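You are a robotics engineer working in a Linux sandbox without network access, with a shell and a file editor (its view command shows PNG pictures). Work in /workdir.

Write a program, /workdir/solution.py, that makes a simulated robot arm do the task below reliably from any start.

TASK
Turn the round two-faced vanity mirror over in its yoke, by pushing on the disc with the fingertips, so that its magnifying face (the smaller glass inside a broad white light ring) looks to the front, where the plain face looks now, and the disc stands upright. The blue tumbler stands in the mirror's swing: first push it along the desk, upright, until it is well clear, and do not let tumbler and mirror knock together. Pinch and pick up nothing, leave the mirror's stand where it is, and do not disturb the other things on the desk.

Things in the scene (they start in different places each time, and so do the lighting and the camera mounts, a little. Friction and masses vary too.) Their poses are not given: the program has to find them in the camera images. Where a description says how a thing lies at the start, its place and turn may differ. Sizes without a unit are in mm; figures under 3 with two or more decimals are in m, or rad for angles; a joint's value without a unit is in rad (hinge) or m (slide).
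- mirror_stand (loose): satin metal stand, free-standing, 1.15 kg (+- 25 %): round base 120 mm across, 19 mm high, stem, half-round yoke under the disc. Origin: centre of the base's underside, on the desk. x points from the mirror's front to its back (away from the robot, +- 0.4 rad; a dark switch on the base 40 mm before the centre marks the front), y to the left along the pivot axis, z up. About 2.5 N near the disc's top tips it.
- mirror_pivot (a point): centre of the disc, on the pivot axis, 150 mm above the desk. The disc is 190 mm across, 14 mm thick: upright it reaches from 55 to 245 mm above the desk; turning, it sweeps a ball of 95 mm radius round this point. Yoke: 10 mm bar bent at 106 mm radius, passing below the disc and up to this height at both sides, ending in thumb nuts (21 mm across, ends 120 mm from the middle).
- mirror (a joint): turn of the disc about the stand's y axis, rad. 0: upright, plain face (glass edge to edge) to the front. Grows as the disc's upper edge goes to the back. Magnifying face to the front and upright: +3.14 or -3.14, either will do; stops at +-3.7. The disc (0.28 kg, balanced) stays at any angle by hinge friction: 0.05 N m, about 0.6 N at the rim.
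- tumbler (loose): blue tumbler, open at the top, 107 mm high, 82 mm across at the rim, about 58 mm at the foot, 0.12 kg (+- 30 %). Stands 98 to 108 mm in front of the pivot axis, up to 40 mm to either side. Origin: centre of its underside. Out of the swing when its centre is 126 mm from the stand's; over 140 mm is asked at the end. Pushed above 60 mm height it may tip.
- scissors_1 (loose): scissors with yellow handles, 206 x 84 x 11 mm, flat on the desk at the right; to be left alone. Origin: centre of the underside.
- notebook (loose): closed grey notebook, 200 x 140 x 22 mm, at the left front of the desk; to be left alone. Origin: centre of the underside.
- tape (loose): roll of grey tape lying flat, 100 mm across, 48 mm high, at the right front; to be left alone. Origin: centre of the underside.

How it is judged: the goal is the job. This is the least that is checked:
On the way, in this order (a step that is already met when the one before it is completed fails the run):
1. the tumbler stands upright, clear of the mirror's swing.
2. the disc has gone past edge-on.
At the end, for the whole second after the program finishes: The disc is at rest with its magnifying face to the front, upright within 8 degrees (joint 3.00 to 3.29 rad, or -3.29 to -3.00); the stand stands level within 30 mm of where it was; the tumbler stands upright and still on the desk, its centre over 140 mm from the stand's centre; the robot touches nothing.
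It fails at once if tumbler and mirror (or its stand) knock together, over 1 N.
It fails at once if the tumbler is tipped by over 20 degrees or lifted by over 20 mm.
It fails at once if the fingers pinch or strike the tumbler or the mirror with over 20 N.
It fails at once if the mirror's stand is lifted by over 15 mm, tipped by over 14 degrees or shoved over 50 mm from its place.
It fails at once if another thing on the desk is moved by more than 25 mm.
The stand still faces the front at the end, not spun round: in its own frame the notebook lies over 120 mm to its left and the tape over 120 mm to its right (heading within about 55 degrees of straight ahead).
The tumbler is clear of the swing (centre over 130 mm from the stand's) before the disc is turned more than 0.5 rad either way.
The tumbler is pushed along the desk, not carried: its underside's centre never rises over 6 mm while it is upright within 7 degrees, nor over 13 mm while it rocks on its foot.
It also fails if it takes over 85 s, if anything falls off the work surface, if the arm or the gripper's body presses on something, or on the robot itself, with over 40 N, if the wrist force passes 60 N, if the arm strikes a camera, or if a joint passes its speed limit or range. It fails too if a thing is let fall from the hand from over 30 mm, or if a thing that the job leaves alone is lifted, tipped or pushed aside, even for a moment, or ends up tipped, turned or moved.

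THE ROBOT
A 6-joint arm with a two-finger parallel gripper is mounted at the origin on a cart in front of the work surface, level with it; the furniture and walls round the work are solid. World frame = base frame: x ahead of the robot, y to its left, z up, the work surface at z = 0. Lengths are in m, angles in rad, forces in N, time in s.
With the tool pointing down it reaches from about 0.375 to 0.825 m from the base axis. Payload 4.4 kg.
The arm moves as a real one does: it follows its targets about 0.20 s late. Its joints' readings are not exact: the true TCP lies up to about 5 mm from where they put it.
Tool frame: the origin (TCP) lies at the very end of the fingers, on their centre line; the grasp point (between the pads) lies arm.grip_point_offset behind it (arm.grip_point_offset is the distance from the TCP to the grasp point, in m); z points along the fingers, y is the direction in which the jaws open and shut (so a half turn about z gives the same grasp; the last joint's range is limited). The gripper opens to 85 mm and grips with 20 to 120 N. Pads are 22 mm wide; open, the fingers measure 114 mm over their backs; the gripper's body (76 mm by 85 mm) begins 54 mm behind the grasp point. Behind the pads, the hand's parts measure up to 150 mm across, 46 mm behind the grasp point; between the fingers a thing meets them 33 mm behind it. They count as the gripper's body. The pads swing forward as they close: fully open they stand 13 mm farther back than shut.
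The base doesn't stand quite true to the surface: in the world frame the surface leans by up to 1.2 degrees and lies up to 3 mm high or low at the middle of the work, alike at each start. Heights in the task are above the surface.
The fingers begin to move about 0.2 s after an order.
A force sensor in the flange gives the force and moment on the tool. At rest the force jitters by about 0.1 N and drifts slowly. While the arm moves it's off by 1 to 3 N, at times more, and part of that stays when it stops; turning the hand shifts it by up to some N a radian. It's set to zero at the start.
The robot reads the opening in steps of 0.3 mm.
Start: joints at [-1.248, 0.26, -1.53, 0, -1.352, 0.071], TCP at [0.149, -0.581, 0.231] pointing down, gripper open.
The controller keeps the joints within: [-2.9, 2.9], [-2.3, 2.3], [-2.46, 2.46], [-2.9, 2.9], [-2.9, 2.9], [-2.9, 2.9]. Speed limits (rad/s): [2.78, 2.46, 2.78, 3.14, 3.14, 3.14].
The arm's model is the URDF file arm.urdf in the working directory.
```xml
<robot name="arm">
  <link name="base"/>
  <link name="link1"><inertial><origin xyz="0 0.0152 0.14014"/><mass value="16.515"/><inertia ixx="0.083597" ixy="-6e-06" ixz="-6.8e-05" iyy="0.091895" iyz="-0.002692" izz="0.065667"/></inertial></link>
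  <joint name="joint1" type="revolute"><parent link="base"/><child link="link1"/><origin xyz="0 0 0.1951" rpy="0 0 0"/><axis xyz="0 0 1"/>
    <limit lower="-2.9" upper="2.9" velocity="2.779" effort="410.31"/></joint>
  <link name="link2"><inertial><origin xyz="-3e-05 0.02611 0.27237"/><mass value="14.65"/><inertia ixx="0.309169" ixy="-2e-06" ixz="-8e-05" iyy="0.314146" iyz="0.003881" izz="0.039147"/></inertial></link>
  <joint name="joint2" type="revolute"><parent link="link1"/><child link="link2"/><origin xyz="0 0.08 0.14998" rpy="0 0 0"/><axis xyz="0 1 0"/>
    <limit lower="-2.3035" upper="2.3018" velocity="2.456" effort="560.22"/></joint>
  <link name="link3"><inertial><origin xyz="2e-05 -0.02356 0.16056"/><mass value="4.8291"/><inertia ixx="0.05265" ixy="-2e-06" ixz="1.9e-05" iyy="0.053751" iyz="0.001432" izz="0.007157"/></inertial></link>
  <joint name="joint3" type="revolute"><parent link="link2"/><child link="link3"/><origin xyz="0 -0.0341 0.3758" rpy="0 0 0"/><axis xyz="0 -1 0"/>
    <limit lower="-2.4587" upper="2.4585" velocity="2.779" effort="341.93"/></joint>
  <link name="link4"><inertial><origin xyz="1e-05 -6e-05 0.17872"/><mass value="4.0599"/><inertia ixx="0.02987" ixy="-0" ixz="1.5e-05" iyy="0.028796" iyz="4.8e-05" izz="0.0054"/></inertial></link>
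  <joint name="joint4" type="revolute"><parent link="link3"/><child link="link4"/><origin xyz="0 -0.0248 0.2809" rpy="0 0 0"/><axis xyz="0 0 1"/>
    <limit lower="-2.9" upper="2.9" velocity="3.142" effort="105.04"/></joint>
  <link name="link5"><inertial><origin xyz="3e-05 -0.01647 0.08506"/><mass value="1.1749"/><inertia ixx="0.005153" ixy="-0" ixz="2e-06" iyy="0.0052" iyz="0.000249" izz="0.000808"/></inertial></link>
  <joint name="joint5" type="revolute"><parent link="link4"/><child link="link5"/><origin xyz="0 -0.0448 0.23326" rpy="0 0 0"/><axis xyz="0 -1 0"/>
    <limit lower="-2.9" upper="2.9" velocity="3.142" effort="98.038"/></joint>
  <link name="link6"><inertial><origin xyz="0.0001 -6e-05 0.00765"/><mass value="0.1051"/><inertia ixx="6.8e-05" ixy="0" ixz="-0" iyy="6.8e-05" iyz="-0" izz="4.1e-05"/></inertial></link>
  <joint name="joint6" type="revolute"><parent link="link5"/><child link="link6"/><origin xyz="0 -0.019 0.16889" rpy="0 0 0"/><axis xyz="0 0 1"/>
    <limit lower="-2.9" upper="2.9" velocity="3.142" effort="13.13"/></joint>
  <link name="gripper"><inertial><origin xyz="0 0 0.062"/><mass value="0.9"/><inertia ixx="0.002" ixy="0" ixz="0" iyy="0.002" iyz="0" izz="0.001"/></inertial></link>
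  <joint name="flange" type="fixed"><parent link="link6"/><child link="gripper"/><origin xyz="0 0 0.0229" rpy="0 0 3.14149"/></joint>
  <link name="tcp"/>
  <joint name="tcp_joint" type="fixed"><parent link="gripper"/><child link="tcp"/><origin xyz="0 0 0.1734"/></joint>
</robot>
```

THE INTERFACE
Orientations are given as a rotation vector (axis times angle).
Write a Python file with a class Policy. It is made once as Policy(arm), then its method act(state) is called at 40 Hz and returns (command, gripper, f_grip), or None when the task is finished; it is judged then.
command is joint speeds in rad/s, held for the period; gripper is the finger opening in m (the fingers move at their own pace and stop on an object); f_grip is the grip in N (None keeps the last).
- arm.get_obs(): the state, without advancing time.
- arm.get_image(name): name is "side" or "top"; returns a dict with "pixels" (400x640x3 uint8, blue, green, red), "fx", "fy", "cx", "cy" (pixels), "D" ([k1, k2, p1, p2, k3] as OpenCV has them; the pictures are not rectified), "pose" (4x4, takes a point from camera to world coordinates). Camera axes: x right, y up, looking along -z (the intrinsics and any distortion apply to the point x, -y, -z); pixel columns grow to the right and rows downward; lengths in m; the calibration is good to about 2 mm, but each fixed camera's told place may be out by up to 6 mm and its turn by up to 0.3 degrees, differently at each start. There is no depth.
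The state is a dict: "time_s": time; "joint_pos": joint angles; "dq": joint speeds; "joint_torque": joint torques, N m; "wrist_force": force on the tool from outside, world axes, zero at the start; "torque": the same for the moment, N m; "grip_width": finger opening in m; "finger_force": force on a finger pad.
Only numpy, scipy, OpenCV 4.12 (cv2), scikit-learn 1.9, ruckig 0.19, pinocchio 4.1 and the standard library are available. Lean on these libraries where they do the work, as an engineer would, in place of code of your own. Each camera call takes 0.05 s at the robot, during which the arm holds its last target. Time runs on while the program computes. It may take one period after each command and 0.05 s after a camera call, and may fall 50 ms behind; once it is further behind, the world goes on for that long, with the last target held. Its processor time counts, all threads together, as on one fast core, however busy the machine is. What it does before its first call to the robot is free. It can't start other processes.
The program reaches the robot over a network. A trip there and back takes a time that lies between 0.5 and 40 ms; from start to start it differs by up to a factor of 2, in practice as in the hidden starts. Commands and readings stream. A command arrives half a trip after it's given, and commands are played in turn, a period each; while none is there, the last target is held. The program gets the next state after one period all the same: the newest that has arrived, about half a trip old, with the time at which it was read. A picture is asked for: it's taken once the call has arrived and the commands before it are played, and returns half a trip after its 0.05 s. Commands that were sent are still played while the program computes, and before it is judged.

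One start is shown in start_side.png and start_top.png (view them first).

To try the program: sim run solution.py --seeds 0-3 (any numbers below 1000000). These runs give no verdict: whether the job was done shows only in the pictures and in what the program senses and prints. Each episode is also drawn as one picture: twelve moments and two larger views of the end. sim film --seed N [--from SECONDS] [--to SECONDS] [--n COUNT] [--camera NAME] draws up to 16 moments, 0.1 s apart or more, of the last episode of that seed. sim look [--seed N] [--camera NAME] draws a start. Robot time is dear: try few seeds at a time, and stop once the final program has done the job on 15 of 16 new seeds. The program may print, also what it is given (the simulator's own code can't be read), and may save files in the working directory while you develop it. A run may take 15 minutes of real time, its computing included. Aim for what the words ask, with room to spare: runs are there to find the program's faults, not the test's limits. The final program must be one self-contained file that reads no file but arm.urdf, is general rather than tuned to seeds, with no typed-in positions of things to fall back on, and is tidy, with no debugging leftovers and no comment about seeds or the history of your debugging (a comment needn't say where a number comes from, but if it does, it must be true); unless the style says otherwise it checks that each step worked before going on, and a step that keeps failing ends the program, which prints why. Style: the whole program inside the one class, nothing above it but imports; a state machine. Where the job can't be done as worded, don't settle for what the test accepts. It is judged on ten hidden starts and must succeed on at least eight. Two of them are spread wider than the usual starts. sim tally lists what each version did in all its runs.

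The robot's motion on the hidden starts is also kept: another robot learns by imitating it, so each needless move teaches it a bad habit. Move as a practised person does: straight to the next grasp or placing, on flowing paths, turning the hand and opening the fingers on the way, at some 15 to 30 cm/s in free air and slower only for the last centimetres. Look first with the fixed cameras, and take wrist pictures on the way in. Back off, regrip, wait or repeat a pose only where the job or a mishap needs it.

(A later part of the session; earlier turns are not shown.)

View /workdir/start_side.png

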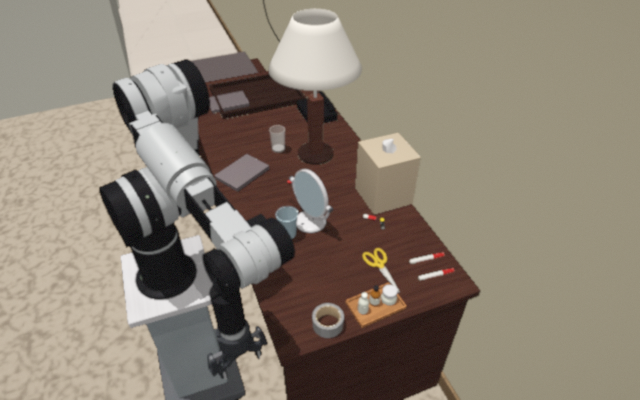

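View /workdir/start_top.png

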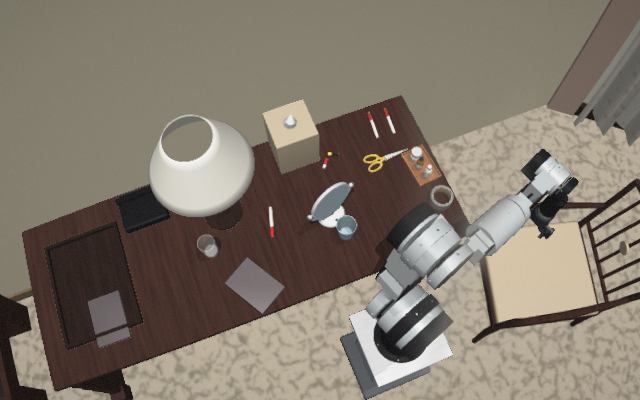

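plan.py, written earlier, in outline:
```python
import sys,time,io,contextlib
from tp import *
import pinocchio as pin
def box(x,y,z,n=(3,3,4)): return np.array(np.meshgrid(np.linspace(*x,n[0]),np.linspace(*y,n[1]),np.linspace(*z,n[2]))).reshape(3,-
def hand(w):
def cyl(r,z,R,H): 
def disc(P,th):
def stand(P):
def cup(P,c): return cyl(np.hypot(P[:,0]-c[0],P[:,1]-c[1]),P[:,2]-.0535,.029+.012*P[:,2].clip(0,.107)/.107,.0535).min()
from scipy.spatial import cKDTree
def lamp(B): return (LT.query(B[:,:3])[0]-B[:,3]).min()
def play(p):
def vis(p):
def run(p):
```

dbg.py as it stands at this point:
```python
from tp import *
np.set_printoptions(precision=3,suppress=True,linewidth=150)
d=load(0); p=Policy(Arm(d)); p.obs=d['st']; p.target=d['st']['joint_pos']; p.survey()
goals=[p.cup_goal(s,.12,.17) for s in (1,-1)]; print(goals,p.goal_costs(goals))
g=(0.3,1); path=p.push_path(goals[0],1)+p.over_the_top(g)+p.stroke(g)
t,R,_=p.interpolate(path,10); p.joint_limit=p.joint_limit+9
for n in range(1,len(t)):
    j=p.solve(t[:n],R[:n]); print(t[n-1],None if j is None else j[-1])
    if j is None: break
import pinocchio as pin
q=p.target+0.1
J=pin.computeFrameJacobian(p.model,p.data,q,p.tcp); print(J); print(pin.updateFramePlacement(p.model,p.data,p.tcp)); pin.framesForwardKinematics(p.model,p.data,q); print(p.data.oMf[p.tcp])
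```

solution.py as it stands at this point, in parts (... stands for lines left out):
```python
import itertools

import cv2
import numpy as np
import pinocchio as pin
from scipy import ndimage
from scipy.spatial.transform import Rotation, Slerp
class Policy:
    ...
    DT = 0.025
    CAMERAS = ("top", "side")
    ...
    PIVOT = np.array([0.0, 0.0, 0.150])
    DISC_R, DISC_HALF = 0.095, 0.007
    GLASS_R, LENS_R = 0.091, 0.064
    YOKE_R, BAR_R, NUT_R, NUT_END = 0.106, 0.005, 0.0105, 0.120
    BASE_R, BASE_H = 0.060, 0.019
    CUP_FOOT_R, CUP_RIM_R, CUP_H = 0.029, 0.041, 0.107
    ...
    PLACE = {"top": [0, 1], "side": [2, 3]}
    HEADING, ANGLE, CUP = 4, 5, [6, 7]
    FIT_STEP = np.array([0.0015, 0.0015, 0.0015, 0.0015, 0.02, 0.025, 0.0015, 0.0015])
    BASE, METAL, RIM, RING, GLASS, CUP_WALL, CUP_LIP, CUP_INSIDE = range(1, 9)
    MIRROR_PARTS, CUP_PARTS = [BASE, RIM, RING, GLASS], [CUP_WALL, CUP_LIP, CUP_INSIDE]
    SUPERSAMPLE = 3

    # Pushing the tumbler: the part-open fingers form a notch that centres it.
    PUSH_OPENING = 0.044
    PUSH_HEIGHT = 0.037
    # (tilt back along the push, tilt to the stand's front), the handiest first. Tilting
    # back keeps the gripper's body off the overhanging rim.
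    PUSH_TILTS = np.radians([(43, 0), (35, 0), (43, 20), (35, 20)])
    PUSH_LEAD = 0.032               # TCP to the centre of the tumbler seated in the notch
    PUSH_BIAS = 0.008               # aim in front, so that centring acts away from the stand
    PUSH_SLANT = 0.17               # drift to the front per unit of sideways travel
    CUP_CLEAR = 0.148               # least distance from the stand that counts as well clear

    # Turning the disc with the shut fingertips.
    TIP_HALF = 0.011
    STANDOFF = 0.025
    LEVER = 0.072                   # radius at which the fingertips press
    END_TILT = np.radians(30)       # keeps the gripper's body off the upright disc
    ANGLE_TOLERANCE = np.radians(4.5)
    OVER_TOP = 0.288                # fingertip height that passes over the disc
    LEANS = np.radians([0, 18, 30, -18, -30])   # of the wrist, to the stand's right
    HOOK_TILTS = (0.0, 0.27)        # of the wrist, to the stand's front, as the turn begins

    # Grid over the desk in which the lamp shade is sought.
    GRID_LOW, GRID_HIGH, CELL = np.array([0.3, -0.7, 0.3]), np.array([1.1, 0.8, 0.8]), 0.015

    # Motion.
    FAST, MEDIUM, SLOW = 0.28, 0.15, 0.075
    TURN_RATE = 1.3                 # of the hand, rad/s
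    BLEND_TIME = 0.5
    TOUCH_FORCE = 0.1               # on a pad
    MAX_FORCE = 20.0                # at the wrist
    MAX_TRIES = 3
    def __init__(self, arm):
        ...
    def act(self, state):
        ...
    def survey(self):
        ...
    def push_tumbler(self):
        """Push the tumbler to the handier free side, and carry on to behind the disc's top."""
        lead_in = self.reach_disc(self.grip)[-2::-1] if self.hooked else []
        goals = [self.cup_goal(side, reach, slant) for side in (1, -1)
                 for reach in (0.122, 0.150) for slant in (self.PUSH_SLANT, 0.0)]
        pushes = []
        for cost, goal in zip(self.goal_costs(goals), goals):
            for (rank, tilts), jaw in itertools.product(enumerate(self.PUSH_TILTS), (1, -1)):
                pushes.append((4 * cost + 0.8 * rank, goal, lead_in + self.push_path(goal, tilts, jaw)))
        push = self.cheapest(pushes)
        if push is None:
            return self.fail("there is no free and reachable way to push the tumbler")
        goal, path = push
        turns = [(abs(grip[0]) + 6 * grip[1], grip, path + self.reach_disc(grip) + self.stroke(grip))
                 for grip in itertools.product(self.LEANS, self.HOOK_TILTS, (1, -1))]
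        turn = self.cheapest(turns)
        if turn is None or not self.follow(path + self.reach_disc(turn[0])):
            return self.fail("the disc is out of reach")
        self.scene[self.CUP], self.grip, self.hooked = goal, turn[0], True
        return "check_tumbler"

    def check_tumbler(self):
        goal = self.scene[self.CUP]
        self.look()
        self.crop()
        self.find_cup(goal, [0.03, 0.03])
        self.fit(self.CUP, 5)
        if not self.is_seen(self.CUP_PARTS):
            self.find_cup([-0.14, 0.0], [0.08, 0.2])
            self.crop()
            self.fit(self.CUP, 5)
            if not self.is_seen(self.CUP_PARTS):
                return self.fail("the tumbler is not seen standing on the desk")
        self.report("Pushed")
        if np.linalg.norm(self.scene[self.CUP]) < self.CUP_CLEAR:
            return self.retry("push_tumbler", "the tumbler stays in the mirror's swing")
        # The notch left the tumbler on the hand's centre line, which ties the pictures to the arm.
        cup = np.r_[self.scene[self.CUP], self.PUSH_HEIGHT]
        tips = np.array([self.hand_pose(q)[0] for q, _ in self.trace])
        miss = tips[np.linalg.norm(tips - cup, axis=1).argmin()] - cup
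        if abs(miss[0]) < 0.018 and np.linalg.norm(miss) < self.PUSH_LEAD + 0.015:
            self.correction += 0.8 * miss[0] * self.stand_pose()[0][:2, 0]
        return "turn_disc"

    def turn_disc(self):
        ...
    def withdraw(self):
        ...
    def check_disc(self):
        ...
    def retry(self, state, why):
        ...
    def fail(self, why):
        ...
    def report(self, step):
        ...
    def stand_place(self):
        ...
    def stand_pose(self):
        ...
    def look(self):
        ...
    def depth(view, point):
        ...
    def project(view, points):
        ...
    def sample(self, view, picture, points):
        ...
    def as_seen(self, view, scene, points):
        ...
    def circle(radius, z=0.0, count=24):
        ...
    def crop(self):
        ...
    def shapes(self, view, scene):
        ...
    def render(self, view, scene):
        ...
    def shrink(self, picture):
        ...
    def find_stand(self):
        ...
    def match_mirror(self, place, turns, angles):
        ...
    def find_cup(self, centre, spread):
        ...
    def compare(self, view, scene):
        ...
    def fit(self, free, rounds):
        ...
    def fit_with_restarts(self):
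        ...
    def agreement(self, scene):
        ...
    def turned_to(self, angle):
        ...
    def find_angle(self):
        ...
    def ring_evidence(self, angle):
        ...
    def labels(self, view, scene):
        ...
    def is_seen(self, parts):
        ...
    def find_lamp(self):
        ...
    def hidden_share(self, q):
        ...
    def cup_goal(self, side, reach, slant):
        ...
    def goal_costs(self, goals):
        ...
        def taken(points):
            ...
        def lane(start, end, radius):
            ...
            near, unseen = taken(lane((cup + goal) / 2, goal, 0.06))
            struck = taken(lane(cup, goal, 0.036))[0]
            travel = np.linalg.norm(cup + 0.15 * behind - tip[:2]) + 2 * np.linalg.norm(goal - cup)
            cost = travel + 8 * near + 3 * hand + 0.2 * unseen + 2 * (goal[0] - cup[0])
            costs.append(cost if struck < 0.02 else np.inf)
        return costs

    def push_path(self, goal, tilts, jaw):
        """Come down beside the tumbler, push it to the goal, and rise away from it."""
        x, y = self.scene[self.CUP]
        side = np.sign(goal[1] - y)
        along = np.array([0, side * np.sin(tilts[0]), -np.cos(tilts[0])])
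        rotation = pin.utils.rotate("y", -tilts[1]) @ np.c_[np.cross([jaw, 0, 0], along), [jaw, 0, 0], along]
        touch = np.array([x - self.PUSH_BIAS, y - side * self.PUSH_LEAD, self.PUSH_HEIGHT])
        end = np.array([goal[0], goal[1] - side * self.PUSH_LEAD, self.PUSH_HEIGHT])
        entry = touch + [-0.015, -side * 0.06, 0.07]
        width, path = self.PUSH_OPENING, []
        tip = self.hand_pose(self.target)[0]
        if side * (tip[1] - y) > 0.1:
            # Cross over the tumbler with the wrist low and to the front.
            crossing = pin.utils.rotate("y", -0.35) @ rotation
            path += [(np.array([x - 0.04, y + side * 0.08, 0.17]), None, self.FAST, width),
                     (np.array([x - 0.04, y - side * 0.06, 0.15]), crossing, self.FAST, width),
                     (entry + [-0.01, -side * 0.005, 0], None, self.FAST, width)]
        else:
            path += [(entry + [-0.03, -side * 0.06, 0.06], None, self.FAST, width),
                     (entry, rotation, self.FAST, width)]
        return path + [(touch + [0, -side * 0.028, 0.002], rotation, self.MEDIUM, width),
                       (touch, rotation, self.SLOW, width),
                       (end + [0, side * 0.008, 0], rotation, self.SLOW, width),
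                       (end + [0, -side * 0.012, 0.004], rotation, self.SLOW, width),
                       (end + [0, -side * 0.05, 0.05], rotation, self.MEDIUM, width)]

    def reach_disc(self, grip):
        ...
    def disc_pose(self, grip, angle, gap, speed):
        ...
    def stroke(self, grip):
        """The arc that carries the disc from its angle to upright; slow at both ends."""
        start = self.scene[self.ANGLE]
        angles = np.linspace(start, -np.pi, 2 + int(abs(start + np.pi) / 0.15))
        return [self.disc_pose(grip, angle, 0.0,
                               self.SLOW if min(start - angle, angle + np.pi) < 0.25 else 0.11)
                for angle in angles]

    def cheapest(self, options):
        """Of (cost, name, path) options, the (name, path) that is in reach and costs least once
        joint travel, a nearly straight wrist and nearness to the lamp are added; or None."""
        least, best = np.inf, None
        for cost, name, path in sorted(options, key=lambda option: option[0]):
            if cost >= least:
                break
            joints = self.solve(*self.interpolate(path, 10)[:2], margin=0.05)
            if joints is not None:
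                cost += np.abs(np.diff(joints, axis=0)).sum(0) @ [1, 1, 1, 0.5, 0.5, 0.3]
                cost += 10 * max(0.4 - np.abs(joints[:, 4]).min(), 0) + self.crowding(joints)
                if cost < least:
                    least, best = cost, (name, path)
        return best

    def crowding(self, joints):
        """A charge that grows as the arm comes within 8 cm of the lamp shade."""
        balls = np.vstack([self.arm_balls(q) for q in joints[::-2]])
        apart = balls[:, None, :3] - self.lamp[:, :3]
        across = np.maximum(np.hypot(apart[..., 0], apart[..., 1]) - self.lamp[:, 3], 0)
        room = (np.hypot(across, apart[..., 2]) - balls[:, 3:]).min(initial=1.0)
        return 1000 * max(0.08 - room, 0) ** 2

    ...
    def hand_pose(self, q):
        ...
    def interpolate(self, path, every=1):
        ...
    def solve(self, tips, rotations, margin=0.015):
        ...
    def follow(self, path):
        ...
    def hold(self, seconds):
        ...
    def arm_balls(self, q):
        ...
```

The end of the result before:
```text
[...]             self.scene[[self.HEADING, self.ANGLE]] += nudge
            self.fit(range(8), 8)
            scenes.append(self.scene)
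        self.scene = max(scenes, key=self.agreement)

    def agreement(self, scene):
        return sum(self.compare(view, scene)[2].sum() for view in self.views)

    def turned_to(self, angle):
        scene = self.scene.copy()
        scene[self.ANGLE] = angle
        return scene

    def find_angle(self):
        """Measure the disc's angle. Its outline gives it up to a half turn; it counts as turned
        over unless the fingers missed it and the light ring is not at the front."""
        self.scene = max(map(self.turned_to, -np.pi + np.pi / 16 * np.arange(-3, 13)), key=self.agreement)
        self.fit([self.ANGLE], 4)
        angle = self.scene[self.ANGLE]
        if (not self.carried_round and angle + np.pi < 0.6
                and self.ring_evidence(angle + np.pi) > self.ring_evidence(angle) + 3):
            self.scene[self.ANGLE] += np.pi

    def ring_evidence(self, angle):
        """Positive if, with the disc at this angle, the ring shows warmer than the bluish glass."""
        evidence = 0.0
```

```bash
cd /workdir; export OMP_NUM_THREADS=1; python - <<'E'
s=open('solution.py').read()
s=s.replace("(43, 0), (35, 0), (43, 20), (35, 20)","(43, 0), (37, 0), (43, 20), (37, 20)")
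s=s.replace('''        turns = [(abs(grip[0]) + 6 * grip[1], grip, path + self.reach_disc(grip) + self.stroke(grip))
                 for grip in itertools.product(self.LEANS, self.HOOK_TILTS, (1, -1))]
''','''        turns = []
        for grip in itertools.product(self.LEANS, self.HOOK_TILTS, (1, -1)):
            back_off = self.disc_pose(grip, -np.pi, self.STANDOFF, self.MEDIUM)
            whole = path + self.reach_disc(grip) + self.stroke(grip) + [back_off]
            turns.append((abs(grip[0]) + 6 * grip[1], grip, whole))
''')
open('solution.py','w').write(s)
E
python plan.py 200 > o.txt; grep -E 'NO|lamp. (-|[0-2]?[0-9] )|(cup|discA|discB|stand) (-|[0-5]( |$))|v 2|vis. [0-2]?[0-9]?[0-9]( |$)' o.txt; python plan.py real | cut -c1-130
```

```text
3 [ 0.56 -0.   -0.8  -0.25  0.01] side -1 lean   0 0.00 T 8.8 3.0 1.4 th -3.14 v 0.96 q5 0.75 q3 -2.23 hid 0.00 cpu 0.23 0.02 cup 10 discA 25 discB 13 lamp0 10 lamp1 20 stand 31 tipcup 19 visA 924 visC 618
19 [ 0.68  0.04  0.79 -0.29 -0.04] side +1 lean   0 0.00 T 8.7 3.0 1.4 th -3.15 v 1.37 q5 0.77 q3 -1.80 hid 0.03 cpu 0.21 0.02 cup 5 discA 25 discB 13 lamp0 335 lamp1 142 stand 32 tipcup 17 visA 770 visC 995
46 [ 0.7  -0.    0.81  0.31  0.02] NOPLAN
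88 [ 0.67  0.03  0.89  0.18 -0.02] side +1 lean   0 0.00 T 8.6 3.3 1.4 th -3.14 v 1.77 q5 0.85 q3 -1.76 hid 0.05 cpu 0.22 0.02 cup 5 discA 24 discB 13 lamp0 327 lamp1 80 stand 32 tipcup 18 visA 609 visC 985
116 [ 0.68  0.    0.83 -0.05 -0.04] NOPLAN
122 [ 0.67  0.07  0.91 -0.05 -0.01] side +1 lean   0 0.00 T 8.4 3.1 1.4 th -3.14 v 1.29 q5 0.83 q3 -1.77 hid 0.05 cpu 0.24 0.02 cup 5 discA 25 discB 13 lamp0 319 lamp1 94 stand 29 tipcup 17 visA 627 visC 990
133 [0.59 0.27 1.03 0.08 0.02] side +1 lean  30 0.27 T 8.5 3.3 1.4 th -3.15 v 1.10 q5 1.26 q3 -1.68 hid 0.03 cpu 0.25 0.02 cup 12 discA 17 discB 12 lamp0 77 lamp1 23 stand 18 tipcup 20 visA 592 visC 945
166 [ 0.5  -0.02 -0.61 -0.08  0.03] side -1 lean -18 0.00 T 9.3 3.1 1.4 th -3.14 v 1.05 q5 0.94 q3 -2.25 hid 0.00 cpu 0.23 0.02 cup 8 discA 25 discB 13 lamp0 24 lamp1 116 stand 23 tipcup 20 visA 665 visC 753
168 [ 0.49 -0.07 -0.89 -0.3  -0.03] side -1 lean -30 0.00 T 7.8 3.0 1.2 th -3.14 v 1.17 q5 1.23 q3 -2.16 hid 0.02 cpu 0.21 0.02 cup 13 discA 23 discB 13 lamp0 25 lamp1 58 stand 18 tipcup 20 visA 654 visC 654
182 [ 0.55  0.16 -0.54 -0.24  0.03] side -1 lean   0 0.00 T 9.7 3.0 1.2 th -3.14 v 2.04 q5 0.75 q3 -2.28 hid 0.03 cpu 0.25 0.02 cup 10 discA 25 discB 13 lamp0 85 lamp1 85 stand 32 tipcup 18 visA 969 visC 591
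191 [ 0.63  0.05 -0.75  0.19 -0.04] NOPLAN
0 [ 0.62 -0.01 -0.23  0.08  0.03] side +1 lean  30 0.00 T 7.5 3.2 1.2 th -3.15 v 1.04 q5 0.57 q3 -2.19 hid 0.05 cpu 0.27 0.02 cup 
1 [ 0.56  0.23  0.93  0.05 -0.01] side +1 lean  18 0.27 T 8.6 3.3 1.2 th -3.15 v 0.99 q5 0.98 q3 -1.85 hid 0.03 cpu 0.24 0.02 cup 
2 [ 0.56  0.07  0.07 -0.07  0.02] side +1 lean  18 0.00 T 7.7 3.1 1.4 th -3.14 v 1.12 q5 0.52 q3 -2.29 hid 0.00 cpu 0.24 0.02 cup 
3 [ 0.66 -0.12 -0.14  0.15 -0.01] side +1 lean  18 0.00 T 7.7 3.3 1.4 th -3.14 v 1.00 q5 0.59 q3 -1.98 hid 0.00 cpu 0.29 0.02 cup 
4 [ 0.62 -0.09 -0.47  0.23 -0.01] side +1 lean  30 0.00 T 7.8 3.4 1.4 th -3.15 v 1.14 q5 0.46 q3 -2.22 hid 0.00 cpu 0.29 0.02 cup 
5 [ 0.67 -0.05 -0.21 -0.19 -0.01] side +1 lean  18 0.00 T 7.9 3.0 1.4 th -3.14 v 1.12 q5 0.44 q3 -2.05 hid 0.05 cpu 0.30 0.02 cup 
6 [ 0.59 -0.13  0.02  0.12  0.01] side +1 lean   0 0.00 T 7.3 3.3 1.4 th -3.15 v 1.02 q5 0.42 q3 -2.25 hid 0.08 cpu 0.25 0.02 cup 
7 [ 0.61 -0.05 -0.78  0.19  0.03] side +1 lean   0 0.00 T 7.8 3.4 1.4 th -3.15 v 1.07 q5 0.64 q3 -2.34 hid 0.02 cpu 0.22 0.02 cup 
8 [ 0.52  0.03 -0.25 -0.15 -0.01] side +1 lean -18 0.00 T 8.0 3.1 1.4 th -3.14 v 0.88 q5 0.76 q3 -2.37 hid 0.02 cpu 0.21 0.02 cup 
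9 [ 0.7  -0.15 -0.01 -0.21  0.03] side +1 lean   0 0.00 T 7.2 3.0 1.4 th -3.14 v 0.96 q5 0.44 q3 -1.97 hid 0.12 cpu 0.26 0.02 cup 
10 [ 0.55  0.07 -0.06  0.   -0.03] side +1 lean  30 0.00 T 8.1 3.2 1.2 th -3.14 v 1.07 q5 0.64 q3 -2.33 hid 0.02 cpu 0.24 0.02 cup
11 [ 0.55 -0.01 -0.5   0.27  0.03] side +1 lean   0 0.00 T 7.7 3.4 1.5 th -3.14 v 0.96 q5 0.55 q3 -2.37 hid 0.00 cpu 0.24 0.02 cup
12 [ 0.64  0.06 -0.54  0.25 -0.02] side +1 lean   0 0.00 T 8.5 3.4 1.4 th -3.14 v 1.07 q5 0.63 q3 -2.21 hid 0.05 cpu 0.27 0.02 cup
13 [ 0.72  0.09 -0.01  0.26  0.04] side +1 lean  18 0.00 T 7.9 3.4 1.4 th -3.15 v 1.34 q5 0.47 q3 -1.95 hid 0.08 cpu 0.30 0.02 cup
```

```bash
cd /workdir; export OMP_NUM_THREADS=1; cat > dbg.py <<'E'
from plan import *
np.set_printoptions(precision=3,suppress=True,linewidth=150)
d=load(0)
for x,y,h,a,cy in ((.7,0,.81,.31,.02),(.68,0,.83,-.05,-.04),(.63,.05,-.75,.19,-.04)):
    p=Policy(Arm(d)); p.obs=d['st']; p.target=d['st']['joint_pos']; p.look(); p.lamp=p.find_lamp()
    for v in p.views: v['wood'][:]=True
    p.scene=np.r_[x,y,x,y,h,a,-.103,cy]; p.crop(); print(p.push_tumbler())
    for side in (1,-1):
      for tl in p.PUSH_TILTS:
        for jaw in (1,-1):
          t,R,_=p.interpolate(p.push_path(p.cup_goal(side,.122,.17),tl,jaw),10)
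          for n in range(2,len(t)+1):
            if p.solve(t[:n],R[:n],.05) is None: print(side,np.degrees(tl),jaw,t[n-1],p.solve(t[:n-1],R[:n-1])[-1]); break
          else: print(side,np.degrees(tl),jaw,'ok')
E
python dbg.py
```

```text
check_tumbler
1 [43.  0.] 1 [-0.244 -0.027  0.173] [-0.364  0.783 -1.047 -0.019 -1.916  2.681]
1 [43.  0.] -1 ok
1 [37.  0.] 1 [-0.244 -0.027  0.173] [-0.367  0.695 -1.145 -0.014 -1.821  2.692]
1 [37.  0.] -1 ok
1 [43. 20.] 1 [-0.184 -0.02   0.158] [-0.43   0.929 -0.84   0.285 -2.023  2.805]
1 [43. 20.] -1 ok
1 [37. 20.] 1 [-0.184 -0.02   0.158] [-0.438  0.828 -0.965  0.286 -1.912  2.802]
1 [37. 20.] -1 ok
-1 [43.  0.] 1 [-0.187  0.046  0.171] [-0.424 -0.409 -2.38   0.5   -0.594  2.437]
-1 [43.  0.] -1 [-0.251  0.036  0.178] [-0.271 -0.434 -2.388 -0.166 -0.698  0.897]
-1 [37.  0.] 1 [-0.187  0.046  0.171] [-0.427 -0.343 -2.303  0.45  -0.688  2.489]
-1 [37.  0.] -1 [-0.168  0.098  0.162] [ 0.022 -0.297 -2.377 -0.417 -0.559  1.294]
-1 [43. 20.] 1 [-0.187  0.046  0.171] [-0.736 -0.244 -2.3    0.991 -0.87   1.942]
-1 [43. 20.] -1 [-0.321  0.031  0.185] [-0.637 -0.444 -2.329  0.283 -0.794  0.394]
-1 [37. 20.] 1 [-0.168  0.098  0.162] [-0.516 -0.274 -2.339  0.991 -0.667  2.325]
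-1 [37. 20.] -1 [-0.251  0.036  0.178] [-0.499 -0.433 -2.352  0.312 -0.712  0.449]
Giving up: there is no free and reachable way to push the tumbler.
failed
1 [43.  0.] 1 [-0.24  -0.166  0.175] [-0.41   1.199 -0.373 -0.078 -2.155  2.553]
1 [43.  0.] -1 [-0.24  -0.166  0.175] [-0.529  1.026 -0.599  0.165 -1.998  0.445]
1 [37.  0.] 1 [-0.24  -0.166  0.175] [-0.415  1.051 -0.587 -0.062 -2.009  2.573]
1 [37.  0.] -1 [-0.176 -0.183  0.167] [-0.452  1.209 -0.301  0.195 -2.092  0.49 ]
1 [43. 20.] 1 [-0.24  -0.166  0.175] [-0.5    1.323 -0.153  0.128 -2.283  2.442]
1 [43. 20.] -1 [-0.176 -0.183  0.167] [-0.552  1.239 -0.273  0.417 -2.117  0.363]
1 [37. 20.] 1 [-0.24  -0.166  0.175] [-0.513  1.133 -0.444  0.141 -2.107  2.439]
1 [37. 20.] -1 [-0.176 -0.183  0.167] [-0.548  1.078 -0.519  0.379 -1.959  0.32 ]
-1 [43.  0.] 1 [-0.334  0.08   0.185] [-0.762 -0.553 -2.378  0.359 -0.943  1.715]
-1 [43.  0.] -1 [-0.403  0.068  0.192] [-0.589 -0.47  -2.324 -0.124 -0.974  0.539]
-1 [37.  0.] 1 [-0.334  0.08   0.185] [-0.711 -0.506 -2.337  0.281 -0.971  1.818]
-1 [37.  0.] -1 [-0.334  0.08   0.185] [-0.378 -0.495 -2.367 -0.2   -0.971  0.728]
-1 [43. 20.] 1 [-0.266  0.092  0.178] [-0.771 -0.539 -2.409  0.604 -0.953  1.907]
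-1 [43. 20.] -1 [-0.403  0.068  0.192] [-0.736 -0.484 -2.313  0.093 -0.964  0.359]
-1 [37. 20.] 1 [-0.266  0.092  0.178] [-0.731 -0.475 -2.347  0.531 -0.99   1.992]
-1 [37. 20.] -1 [-0.334  0.08   0.185] [-0.556 -0.549 -2.379  0.062 -0.928  0.498]
check_tumbler
1 [43.  0.] 1 [-0.078 -0.349  0.194] [-0.828 -0.572 -2.342  0.359 -1.188 -0.523]
1 [43.  0.] -1 ok
1 [37.  0.] 1 [-0.102 -0.283  0.188] [-0.617 -0.643 -2.397  0.333 -1.163 -0.482]
1 [37.  0.] -1 ok
1 [43. 20.] 1 [-0.055 -0.414  0.199] [-0.861 -0.612 -2.363  0.22  -1.097 -0.401]
1 [43. 20.] -1 [-0.125 -0.217  0.183] [-0.595 -0.551 -2.37   0.507 -1.199  1.065]
1 [37. 20.] 1 [-0.055 -0.414  0.199] [-0.812 -0.592 -2.349  0.161 -1.104 -0.335]
1 [37. 20.] -1 [-0.125 -0.217  0.183] [-0.514 -0.587 -2.382  0.426 -1.168  1.187]
-1 [43.  0.] 1 [-0.178  0.168  0.149] [ 0.647  1.056 -0.762 -0.332 -2.02   0.108]
-1 [43.  0.] -1 [-0.155 -0.035  0.176] [ 0.548  0.289 -1.777 -0.414 -1.519  2.772]
-1 [37.  0.] 1 [-0.171  0.21   0.11 ] [ 0.683  1.229 -0.476 -0.383 -2.042 -0.052]
-1 [37.  0.] -1 [-0.155 -0.035  0.176] [ 0.537  0.217 -1.835 -0.401 -1.454  2.757]
-1 [43. 20.] 1 [-0.171  0.21   0.11 ] [ 0.759  1.449 -0.259 -0.641 -2.179  0.091]
-1 [43. 20.] -1 [-0.031 -0.436  0.205] [-0.569 -0.512 -2.334 -0.217 -1.087  1.181]
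-1 [37. 20.] 1 [-0.171  0.21   0.11 ] [ 0.777  1.212 -0.625 -0.601 -1.981  0.186]
-1 [37. 20.] -1 [-0.031 -0.436  0.205] [-0.604 -0.506 -2.321 -0.17  -1.088  1.121]
```

```bash
cd /workdir; export OMP_NUM_THREADS=1; python - <<'E'
s=open('solution.py').read()
a=s.index("        pushes = []\n"); b=s.index("    def check_tumbler")
s=s[:a]+'''        pushes = []
        for cost, goal in zip(self.goal_costs(goals), goals):
            for rank, jaw, late in itertools.product(range(len(self.PUSH_TILTS)), (1, -1), (False, True)):
                path = lead_in + self.push_path(goal, self.PUSH_TILTS[rank], jaw, late)
                pushes.append((4 * cost + 0.8 * rank + 5 * late, goal, path))
        for goal, path in itertools.islice(self.best_first(pushes), 12):
            turns = []
            for grip in itertools.product(self.LEANS, self.HOOK_TILTS, (1, -1)):
                back_off = self.disc_pose(grip, -np.pi, self.STANDOFF, self.MEDIUM)
                whole = path + self.reach_disc(grip) + self.stroke(grip) + [back_off]
                turns.append((abs(grip[0]) + 6 * grip[1], grip, whole))
            for grip, _ in self.best_first(turns):
                if self.follow(path + self.reach_disc(grip)):
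                    self.scene[self.CUP], self.grip, self.hooked = goal, grip, True
                    return "check_tumbler"
        return self.fail("there is no free way within reach to push the tumbler and turn the disc")

'''+s[b:]
a=s.index("    def cheapest"); b=s.index("    def crowding")
s=s[:a]+'''    def best_first(self, options):
        """Of (cost, name, path) options, yield the (name, path) of those within reach, cheapest first
        once joint travel, a nearly straight wrist and nearness to the lamp are added."""
        heap = [(option[0], i, False) for i, option in enumerate(options) if np.isfinite(option[0])]
        heapq.heapify(heap)
        while heap:
            cost, i, rated = heapq.heappop(heap)
            if rated:
                yield options[i][1:]
                continue
            joints = self.solve(*self.interpolate(options[i][2], 10)[:2], margin=0.05)
            if joints is not None:
                cost += np.abs(np.diff(joints, axis=0)).sum(0) @ [1, 1, 1, 0.5, 0.5, 0.3]
                cost += 10 * max(0.4 - np.abs(joints[:, 4]).min(), 0) + self.crowding(joints)
                heapq.heappush(heap, (cost, i, True))

'''+s[b:]
s=s.replace("import itertools","import heapq\nimport itertools")
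a=s.index("    def push_path"); b=s.index("        return path + [(touch + [0")
s=s[:a]+'''    def push_path(self, goal, tilts, jaw, late):
        """Come down beside the tumbler, push it to the goal, and rise away from it.

        The hand tilts all along the way in, or late, which takes less of the arm's reach.
        """
        x, y = self.scene[self.CUP]
        side = np.sign(goal[1] - y)
        upright = np.array([[0, jaw, 0], [jaw, 0, 0], [0, 0, -1.0]])
        rotation = pin.utils.rotate("y", -tilts[1]) @ pin.utils.rotate("x", side * tilts[0]) @ upright
        touch = np.array([x - self.PUSH_BIAS, y - side * self.PUSH_LEAD, self.PUSH_HEIGHT])
        end = np.array([goal[0], goal[1] - side * self.PUSH_LEAD, self.PUSH_HEIGHT])
        entry = touch + [-0.015, -side * 0.06, 0.07]
        width, early = self.PUSH_OPENING, upright if late else None
        if side * (self.hand_pose(self.target)[0][1] - y) > 0.1:
            # Cross over the tumbler first; a tilted hand keeps its wrist low and to the front.
            crossing = None if late else pin.utils.rotate("y", -0.35) @ rotation
            path = [(np.array([x - 0.04, y + side * 0.08, 0.17]), early, self.FAST, width),
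                    (np.array([x - 0.04, y - side * 0.06, 0.15]), crossing, self.FAST, width),
                    (entry + [-0.01, -side * 0.005, 0], rotation if late else None, self.FAST, width)]
        else:
            path = [(entry + [-0.03, -side * 0.06, 0.06], early, self.FAST, width),
                    (entry, rotation, self.FAST, width)]
'''+s[b:]
open('solution.py','w').write(s)
E
python plan.py 250 > o.txt; grep -E 'NO|lamp. (-|[0-2]?[0-9] )|(cup|discA|discB|stand) (-|[0-5]( |$))|v 2|vis. [0-2]?[0-9]?[0-9]( |$)|^(46|116|191) ' o.txt; python plan.py real | cut -c1-130
```

```text
3 [ 0.56 -0.   -0.8  -0.25  0.01] side -1 lean   0 0.00 T 8.8 3.0 1.4 th -3.14 v 0.96 q5 0.75 q3 -2.23 hid 0.00 cpu 0.39 0.02 cup 10 discA 25 discB 13 lamp0 10 lamp1 20 stand 31 tipcup 19 visA 924 visC 618
19 [ 0.68  0.04  0.79 -0.29 -0.04] side +1 lean   0 0.00 T 8.7 3.0 1.4 th -3.15 v 1.37 q5 0.77 q3 -1.80 hid 0.03 cpu 0.35 0.02 cup 5 discA 25 discB 13 lamp0 335 lamp1 142 stand 32 tipcup 17 visA 770 visC 995
46 [ 0.7  -0.    0.81  0.31  0.02] side +1 lean   0 0.00 T 8.1 3.5 1.4 th -3.14 v 1.17 q5 0.84 q3 -1.69 hid 0.03 cpu 0.71 0.02 cup 5 discA 21 discB 13 lamp0 342 lamp1 79 stand 29 tipcup 18 visA 601 visC 985
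88 [ 0.67  0.03  0.89  0.18 -0.02] side +1 lean   0 0.00 T 8.6 3.3 1.4 th -3.14 v 1.77 q5 0.85 q3 -1.76 hid 0.05 cpu 0.35 0.02 cup 5 discA 24 discB 13 lamp0 327 lamp1 80 stand 32 tipcup 18 visA 609 visC 985
116 [ 0.68  0.    0.83 -0.05 -0.04] side -1 lean -18 0.00 T 9.9 3.1 1.5 th -3.14 v 2.20 q5 0.43 q3 -2.39 hid 0.00 cpu 0.31 0.02 cup 12 discA 25 discB 13 lamp0 236 lamp1 102 stand 16 tipcup 20 visA 1043 visC 1043
122 [ 0.67  0.07  0.91 -0.05 -0.01] side +1 lean   0 0.00 T 8.4 3.1 1.4 th -3.14 v 1.29 q5 0.83 q3 -1.77 hid 0.05 cpu 0.35 0.02 cup 5 discA 25 discB 13 lamp0 319 lamp1 94 stand 29 tipcup 17 visA 627 visC 990
133 [0.59 0.27 1.03 0.08 0.02] side +1 lean  30 0.27 T 8.5 3.3 1.4 th -3.15 v 1.10 q5 1.26 q3 -1.68 hid 0.03 cpu 0.29 0.02 cup 12 discA 17 discB 12 lamp0 77 lamp1 23 stand 18 tipcup 20 visA 592 visC 945
166 [ 0.5  -0.02 -0.61 -0.08  0.03] side -1 lean -18 0.00 T 9.3 3.1 1.4 th -3.14 v 1.05 q5 0.94 q3 -2.25 hid 0.00 cpu 0.39 0.02 cup 8 discA 25 discB 13 lamp0 24 lamp1 116 stand 23 tipcup 20 visA 665 visC 753
168 [ 0.49 -0.07 -0.89 -0.3  -0.03] side -1 lean -30 0.00 T 7.8 3.0 1.2 th -3.14 v 1.17 q5 1.23 q3 -2.16 hid 0.02 cpu 0.30 0.02 cup 13 discA 23 discB 13 lamp0 25 lamp1 58 stand 18 tipcup 20 visA 654 visC 654
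182 [ 0.55  0.16 -0.54 -0.24  0.03] side -1 lean   0 0.00 T 9.7 3.0 1.2 th -3.14 v 2.04 q5 0.75 q3 -2.28 hid 0.03 cpu 0.39 0.02 cup 10 discA 25 discB 13 lamp0 85 lamp1 85 stand 32 tipcup 18 visA 969 visC 591
191 [ 0.63  0.05 -0.75  0.19 -0.04] side +1 lean   0 0.00 T 8.7 3.4 1.4 th -3.14 v 1.11 q5 0.48 q3 -2.39 hid 0.02 cpu 0.42 0.02 cup 8 discA 24 discB 13 lamp0 181 lamp1 100 stand 29 tipcup 19 visA 912 visC 419
218 [ 0.48  0.04 -0.13  0.25  0.01] NOPLAN
233 [ 0.71  0.22  0.93 -0.15  0.  ] side +1 lean  18 0.27 T 8.7 3.1 1.2 th -3.15 v 1.24 q5 1.10 q3 -1.60 hid 0.03 cpu 0.37 0.02 cup 5 discA 22 discB 13 lamp0 183 lamp1 53 stand 23 tipcup 17 visA 876 visC 933
235 [0.61 0.25 1.05 0.3  0.03] side +1 lean  30 0.27 T 8.5 3.5 1.2 th -3.14 v 1.05 q5 1.30 q3 -1.67 hid 0.05 cpu 0.28 0.02 cup 13 discA 15 discB 9 lamp0 88 lamp1 8 stand 18 tipcup 19 visA 536 visC 941
241 [ 0.48 -0.01 -0.13  0.02 -0.03] NOPLAN
243 [ 0.52 -0.11 -1.03  0.12 -0.04] side -1 lean -18 0.00 T 7.8 3.3 1.2 th -3.15 v 1.11 q5 1.08 q3 -2.07 hid 0.03 cpu 0.30 0.02 cup 13 discA 23 discB 13 lamp0 22 lamp1 64 stand 15 tipcup 20 visA 658 visC 658
0 [ 0.62 -0.01 -0.23  0.08  0.03] side +1 lean  30 0.00 T 7.5 3.2 1.2 th -3.15 v 1.04 q5 0.57 q3 -2.19 hid 0.05 cpu 0.28 0.02 cup 
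1 [ 0.56  0.23  0.93  0.05 -0.01] side +1 lean  18 0.27 T 8.6 3.3 1.2 th -3.15 v 0.99 q5 0.98 q3 -1.85 hid 0.03 cpu 0.25 0.02 cup 
2 [ 0.56  0.07  0.07 -0.07  0.02] side +1 lean  18 0.00 T 7.7 3.1 1.4 th -3.14 v 1.12 q5 0.52 q3 -2.29 hid 0.00 cpu 0.27 0.02 cup 
3 [ 0.66 -0.12 -0.14  0.15 -0.01] side +1 lean  18 0.00 T 7.7 3.3 1.4 th -3.14 v 1.00 q5 0.59 q3 -1.98 hid 0.00 cpu 0.30 0.02 cup 
4 [ 0.62 -0.09 -0.47  0.23 -0.01] side +1 lean  30 0.00 T 7.8 3.4 1.4 th -3.15 v 1.14 q5 0.46 q3 -2.22 hid 0.00 cpu 0.28 0.02 cup 
5 [ 0.67 -0.05 -0.21 -0.19 -0.01] side +1 lean  18 0.00 T 7.9 3.0 1.4 th -3.14 v 1.12 q5 0.44 q3 -2.05 hid 0.05 cpu 0.31 0.02 cup 
6 [ 0.59 -0.13  0.02  0.12  0.01] side +1 lean   0 0.00 T 7.3 3.3 1.4 th -3.15 v 1.02 q5 0.42 q3 -2.25 hid 0.08 cpu 0.26 0.02 cup 
7 [ 0.61 -0.05 -0.78  0.19  0.03] side +1 lean   0 0.00 T 7.8 3.4 1.4 th -3.15 v 1.07 q5 0.64 q3 -2.34 hid 0.02 cpu 0.26 0.02 cup 
8 [ 0.52  0.03 -0.25 -0.15 -0.01] side +1 lean -18 0.00 T 8.0 3.1 1.4 th -3.14 v 0.88 q5 0.76 q3 -2.37 hid 0.02 cpu 0.23 0.02 cup 
9 [ 0.7  -0.15 -0.01 -0.21  0.03] side +1 lean   0 0.00 T 7.2 3.0 1.4 th -3.14 v 0.96 q5 0.44 q3 -1.97 hid 0.12 cpu 0.29 0.02 cup 
10 [ 0.55  0.07 -0.06  0.   -0.03] side +1 lean  30 0.00 T 8.1 3.2 1.2 th -3.14 v 1.07 q5 0.64 q3 -2.33 hid 0.02 cpu 0.27 0.02 cup
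11 [ 0.55 -0.01 -0.5   0.27  0.03] side +1 lean   0 0.00 T 7.7 3.4 1.5 th -3.14 v 0.96 q5 0.55 q3 -2.37 hid 0.00 cpu 0.25 0.02 cup
12 [ 0.64  0.06 -0.54  0.25 -0.02] side +1 lean   0 0.00 T 8.5 3.4 1.4 th -3.14 v 1.07 q5 0.63 q3 -2.21 hid 0.05 cpu 0.28 0.02 cup
13 [ 0.72  0.09 -0.01  0.26  0.04] side +1 lean  18 0.00 T 7.9 3.4 1.4 th -3.15 v 1.34 q5 0.47 q3 -1.95 hid 0.08 cpu 0.33 0.02 cup
```

```bash
cd /workdir; export OMP_NUM_THREADS=1; python - <<'E'
s=open('solution.py').read()
s=s.replace("np.radians([0, 18, 30, -18, -30])   #","np.radians([0, 18, 30, 42, -18, -30, -42])  #").replace("(abs(grip[0]) + 6 * grip[1], grip, whole)","(abs(grip[0]) + 12 * grip[0] ** 6 + 6 * grip[1], grip, whole)")
s=s.replace('''                turns.append((abs(grip[0]) + 12 * grip[0] ** 6 + 6 * grip[1], grip, whole))
''','''                lean, hook_tilt = abs(grip[0]), grip[1]
                turns.append((lean + 15 * max(lean - 0.53, 0) + 6 * hook_tilt, grip, whole))
''')
open('solution.py','w').write(s)
E
python plan.py 250 > o.txt; grep -E 'NO|lamp. (-|[0-1]?[0-9] )|(cup|discA|discB|stand) (-|[0-4]( |$))|lean +-?42' o.txt; awk 'length>110' solution.py; grep -n print solution.py
```

```text
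3 [ 0.56 -0.   -0.8  -0.25  0.01] side -1 lean   0 0.00 T 8.8 3.0 1.4 th -3.14 v 0.96 q5 0.75 q3 -2.23 hid 0.00 cpu 0.39 0.02 cup 10 discA 25 discB 13 lamp0 10 lamp1 20 stand 31 tipcup 19 visA 924 visC 618
191 [ 0.63  0.05 -0.75  0.19 -0.04] NOBACK
218 [ 0.48  0.04 -0.13  0.25  0.01] side +1 lean -42 0.27 T 8.1 3.5 1.2 th -3.14 v 0.95 q5 1.05 q3 -2.31 hid 0.00 cpu 0.22 0.02 cup -4 discA 16 discB 9 lamp0 374 lamp1 59 stand 17 tipcup 19 visA 614 visC 675
235 [0.61 0.25 1.05 0.3  0.03] side +1 lean  30 0.27 T 8.5 3.5 1.2 th -3.14 v 1.05 q5 1.30 q3 -1.67 hid 0.05 cpu 0.34 0.02 cup 13 discA 15 discB 9 lamp0 88 lamp1 8 stand 18 tipcup 19 visA 536 visC 941
241 [ 0.48 -0.01 -0.13  0.02 -0.03] side +1 lean  42 0.00 T 7.8 3.2 1.2 th -3.14 v 1.12 q5 0.99 q3 -2.35 hid 0.00 cpu 0.22 0.02 cup 13 discA 25 discB 13 lamp0 420 lamp1 359 stand 17 tipcup 19 visA 980 visC 406
223:        print(f"Giving up: {why}.")
227:        print(f"{step}: disc at {self.scene[self.ANGLE]:.2f} rad, tumbler "
```

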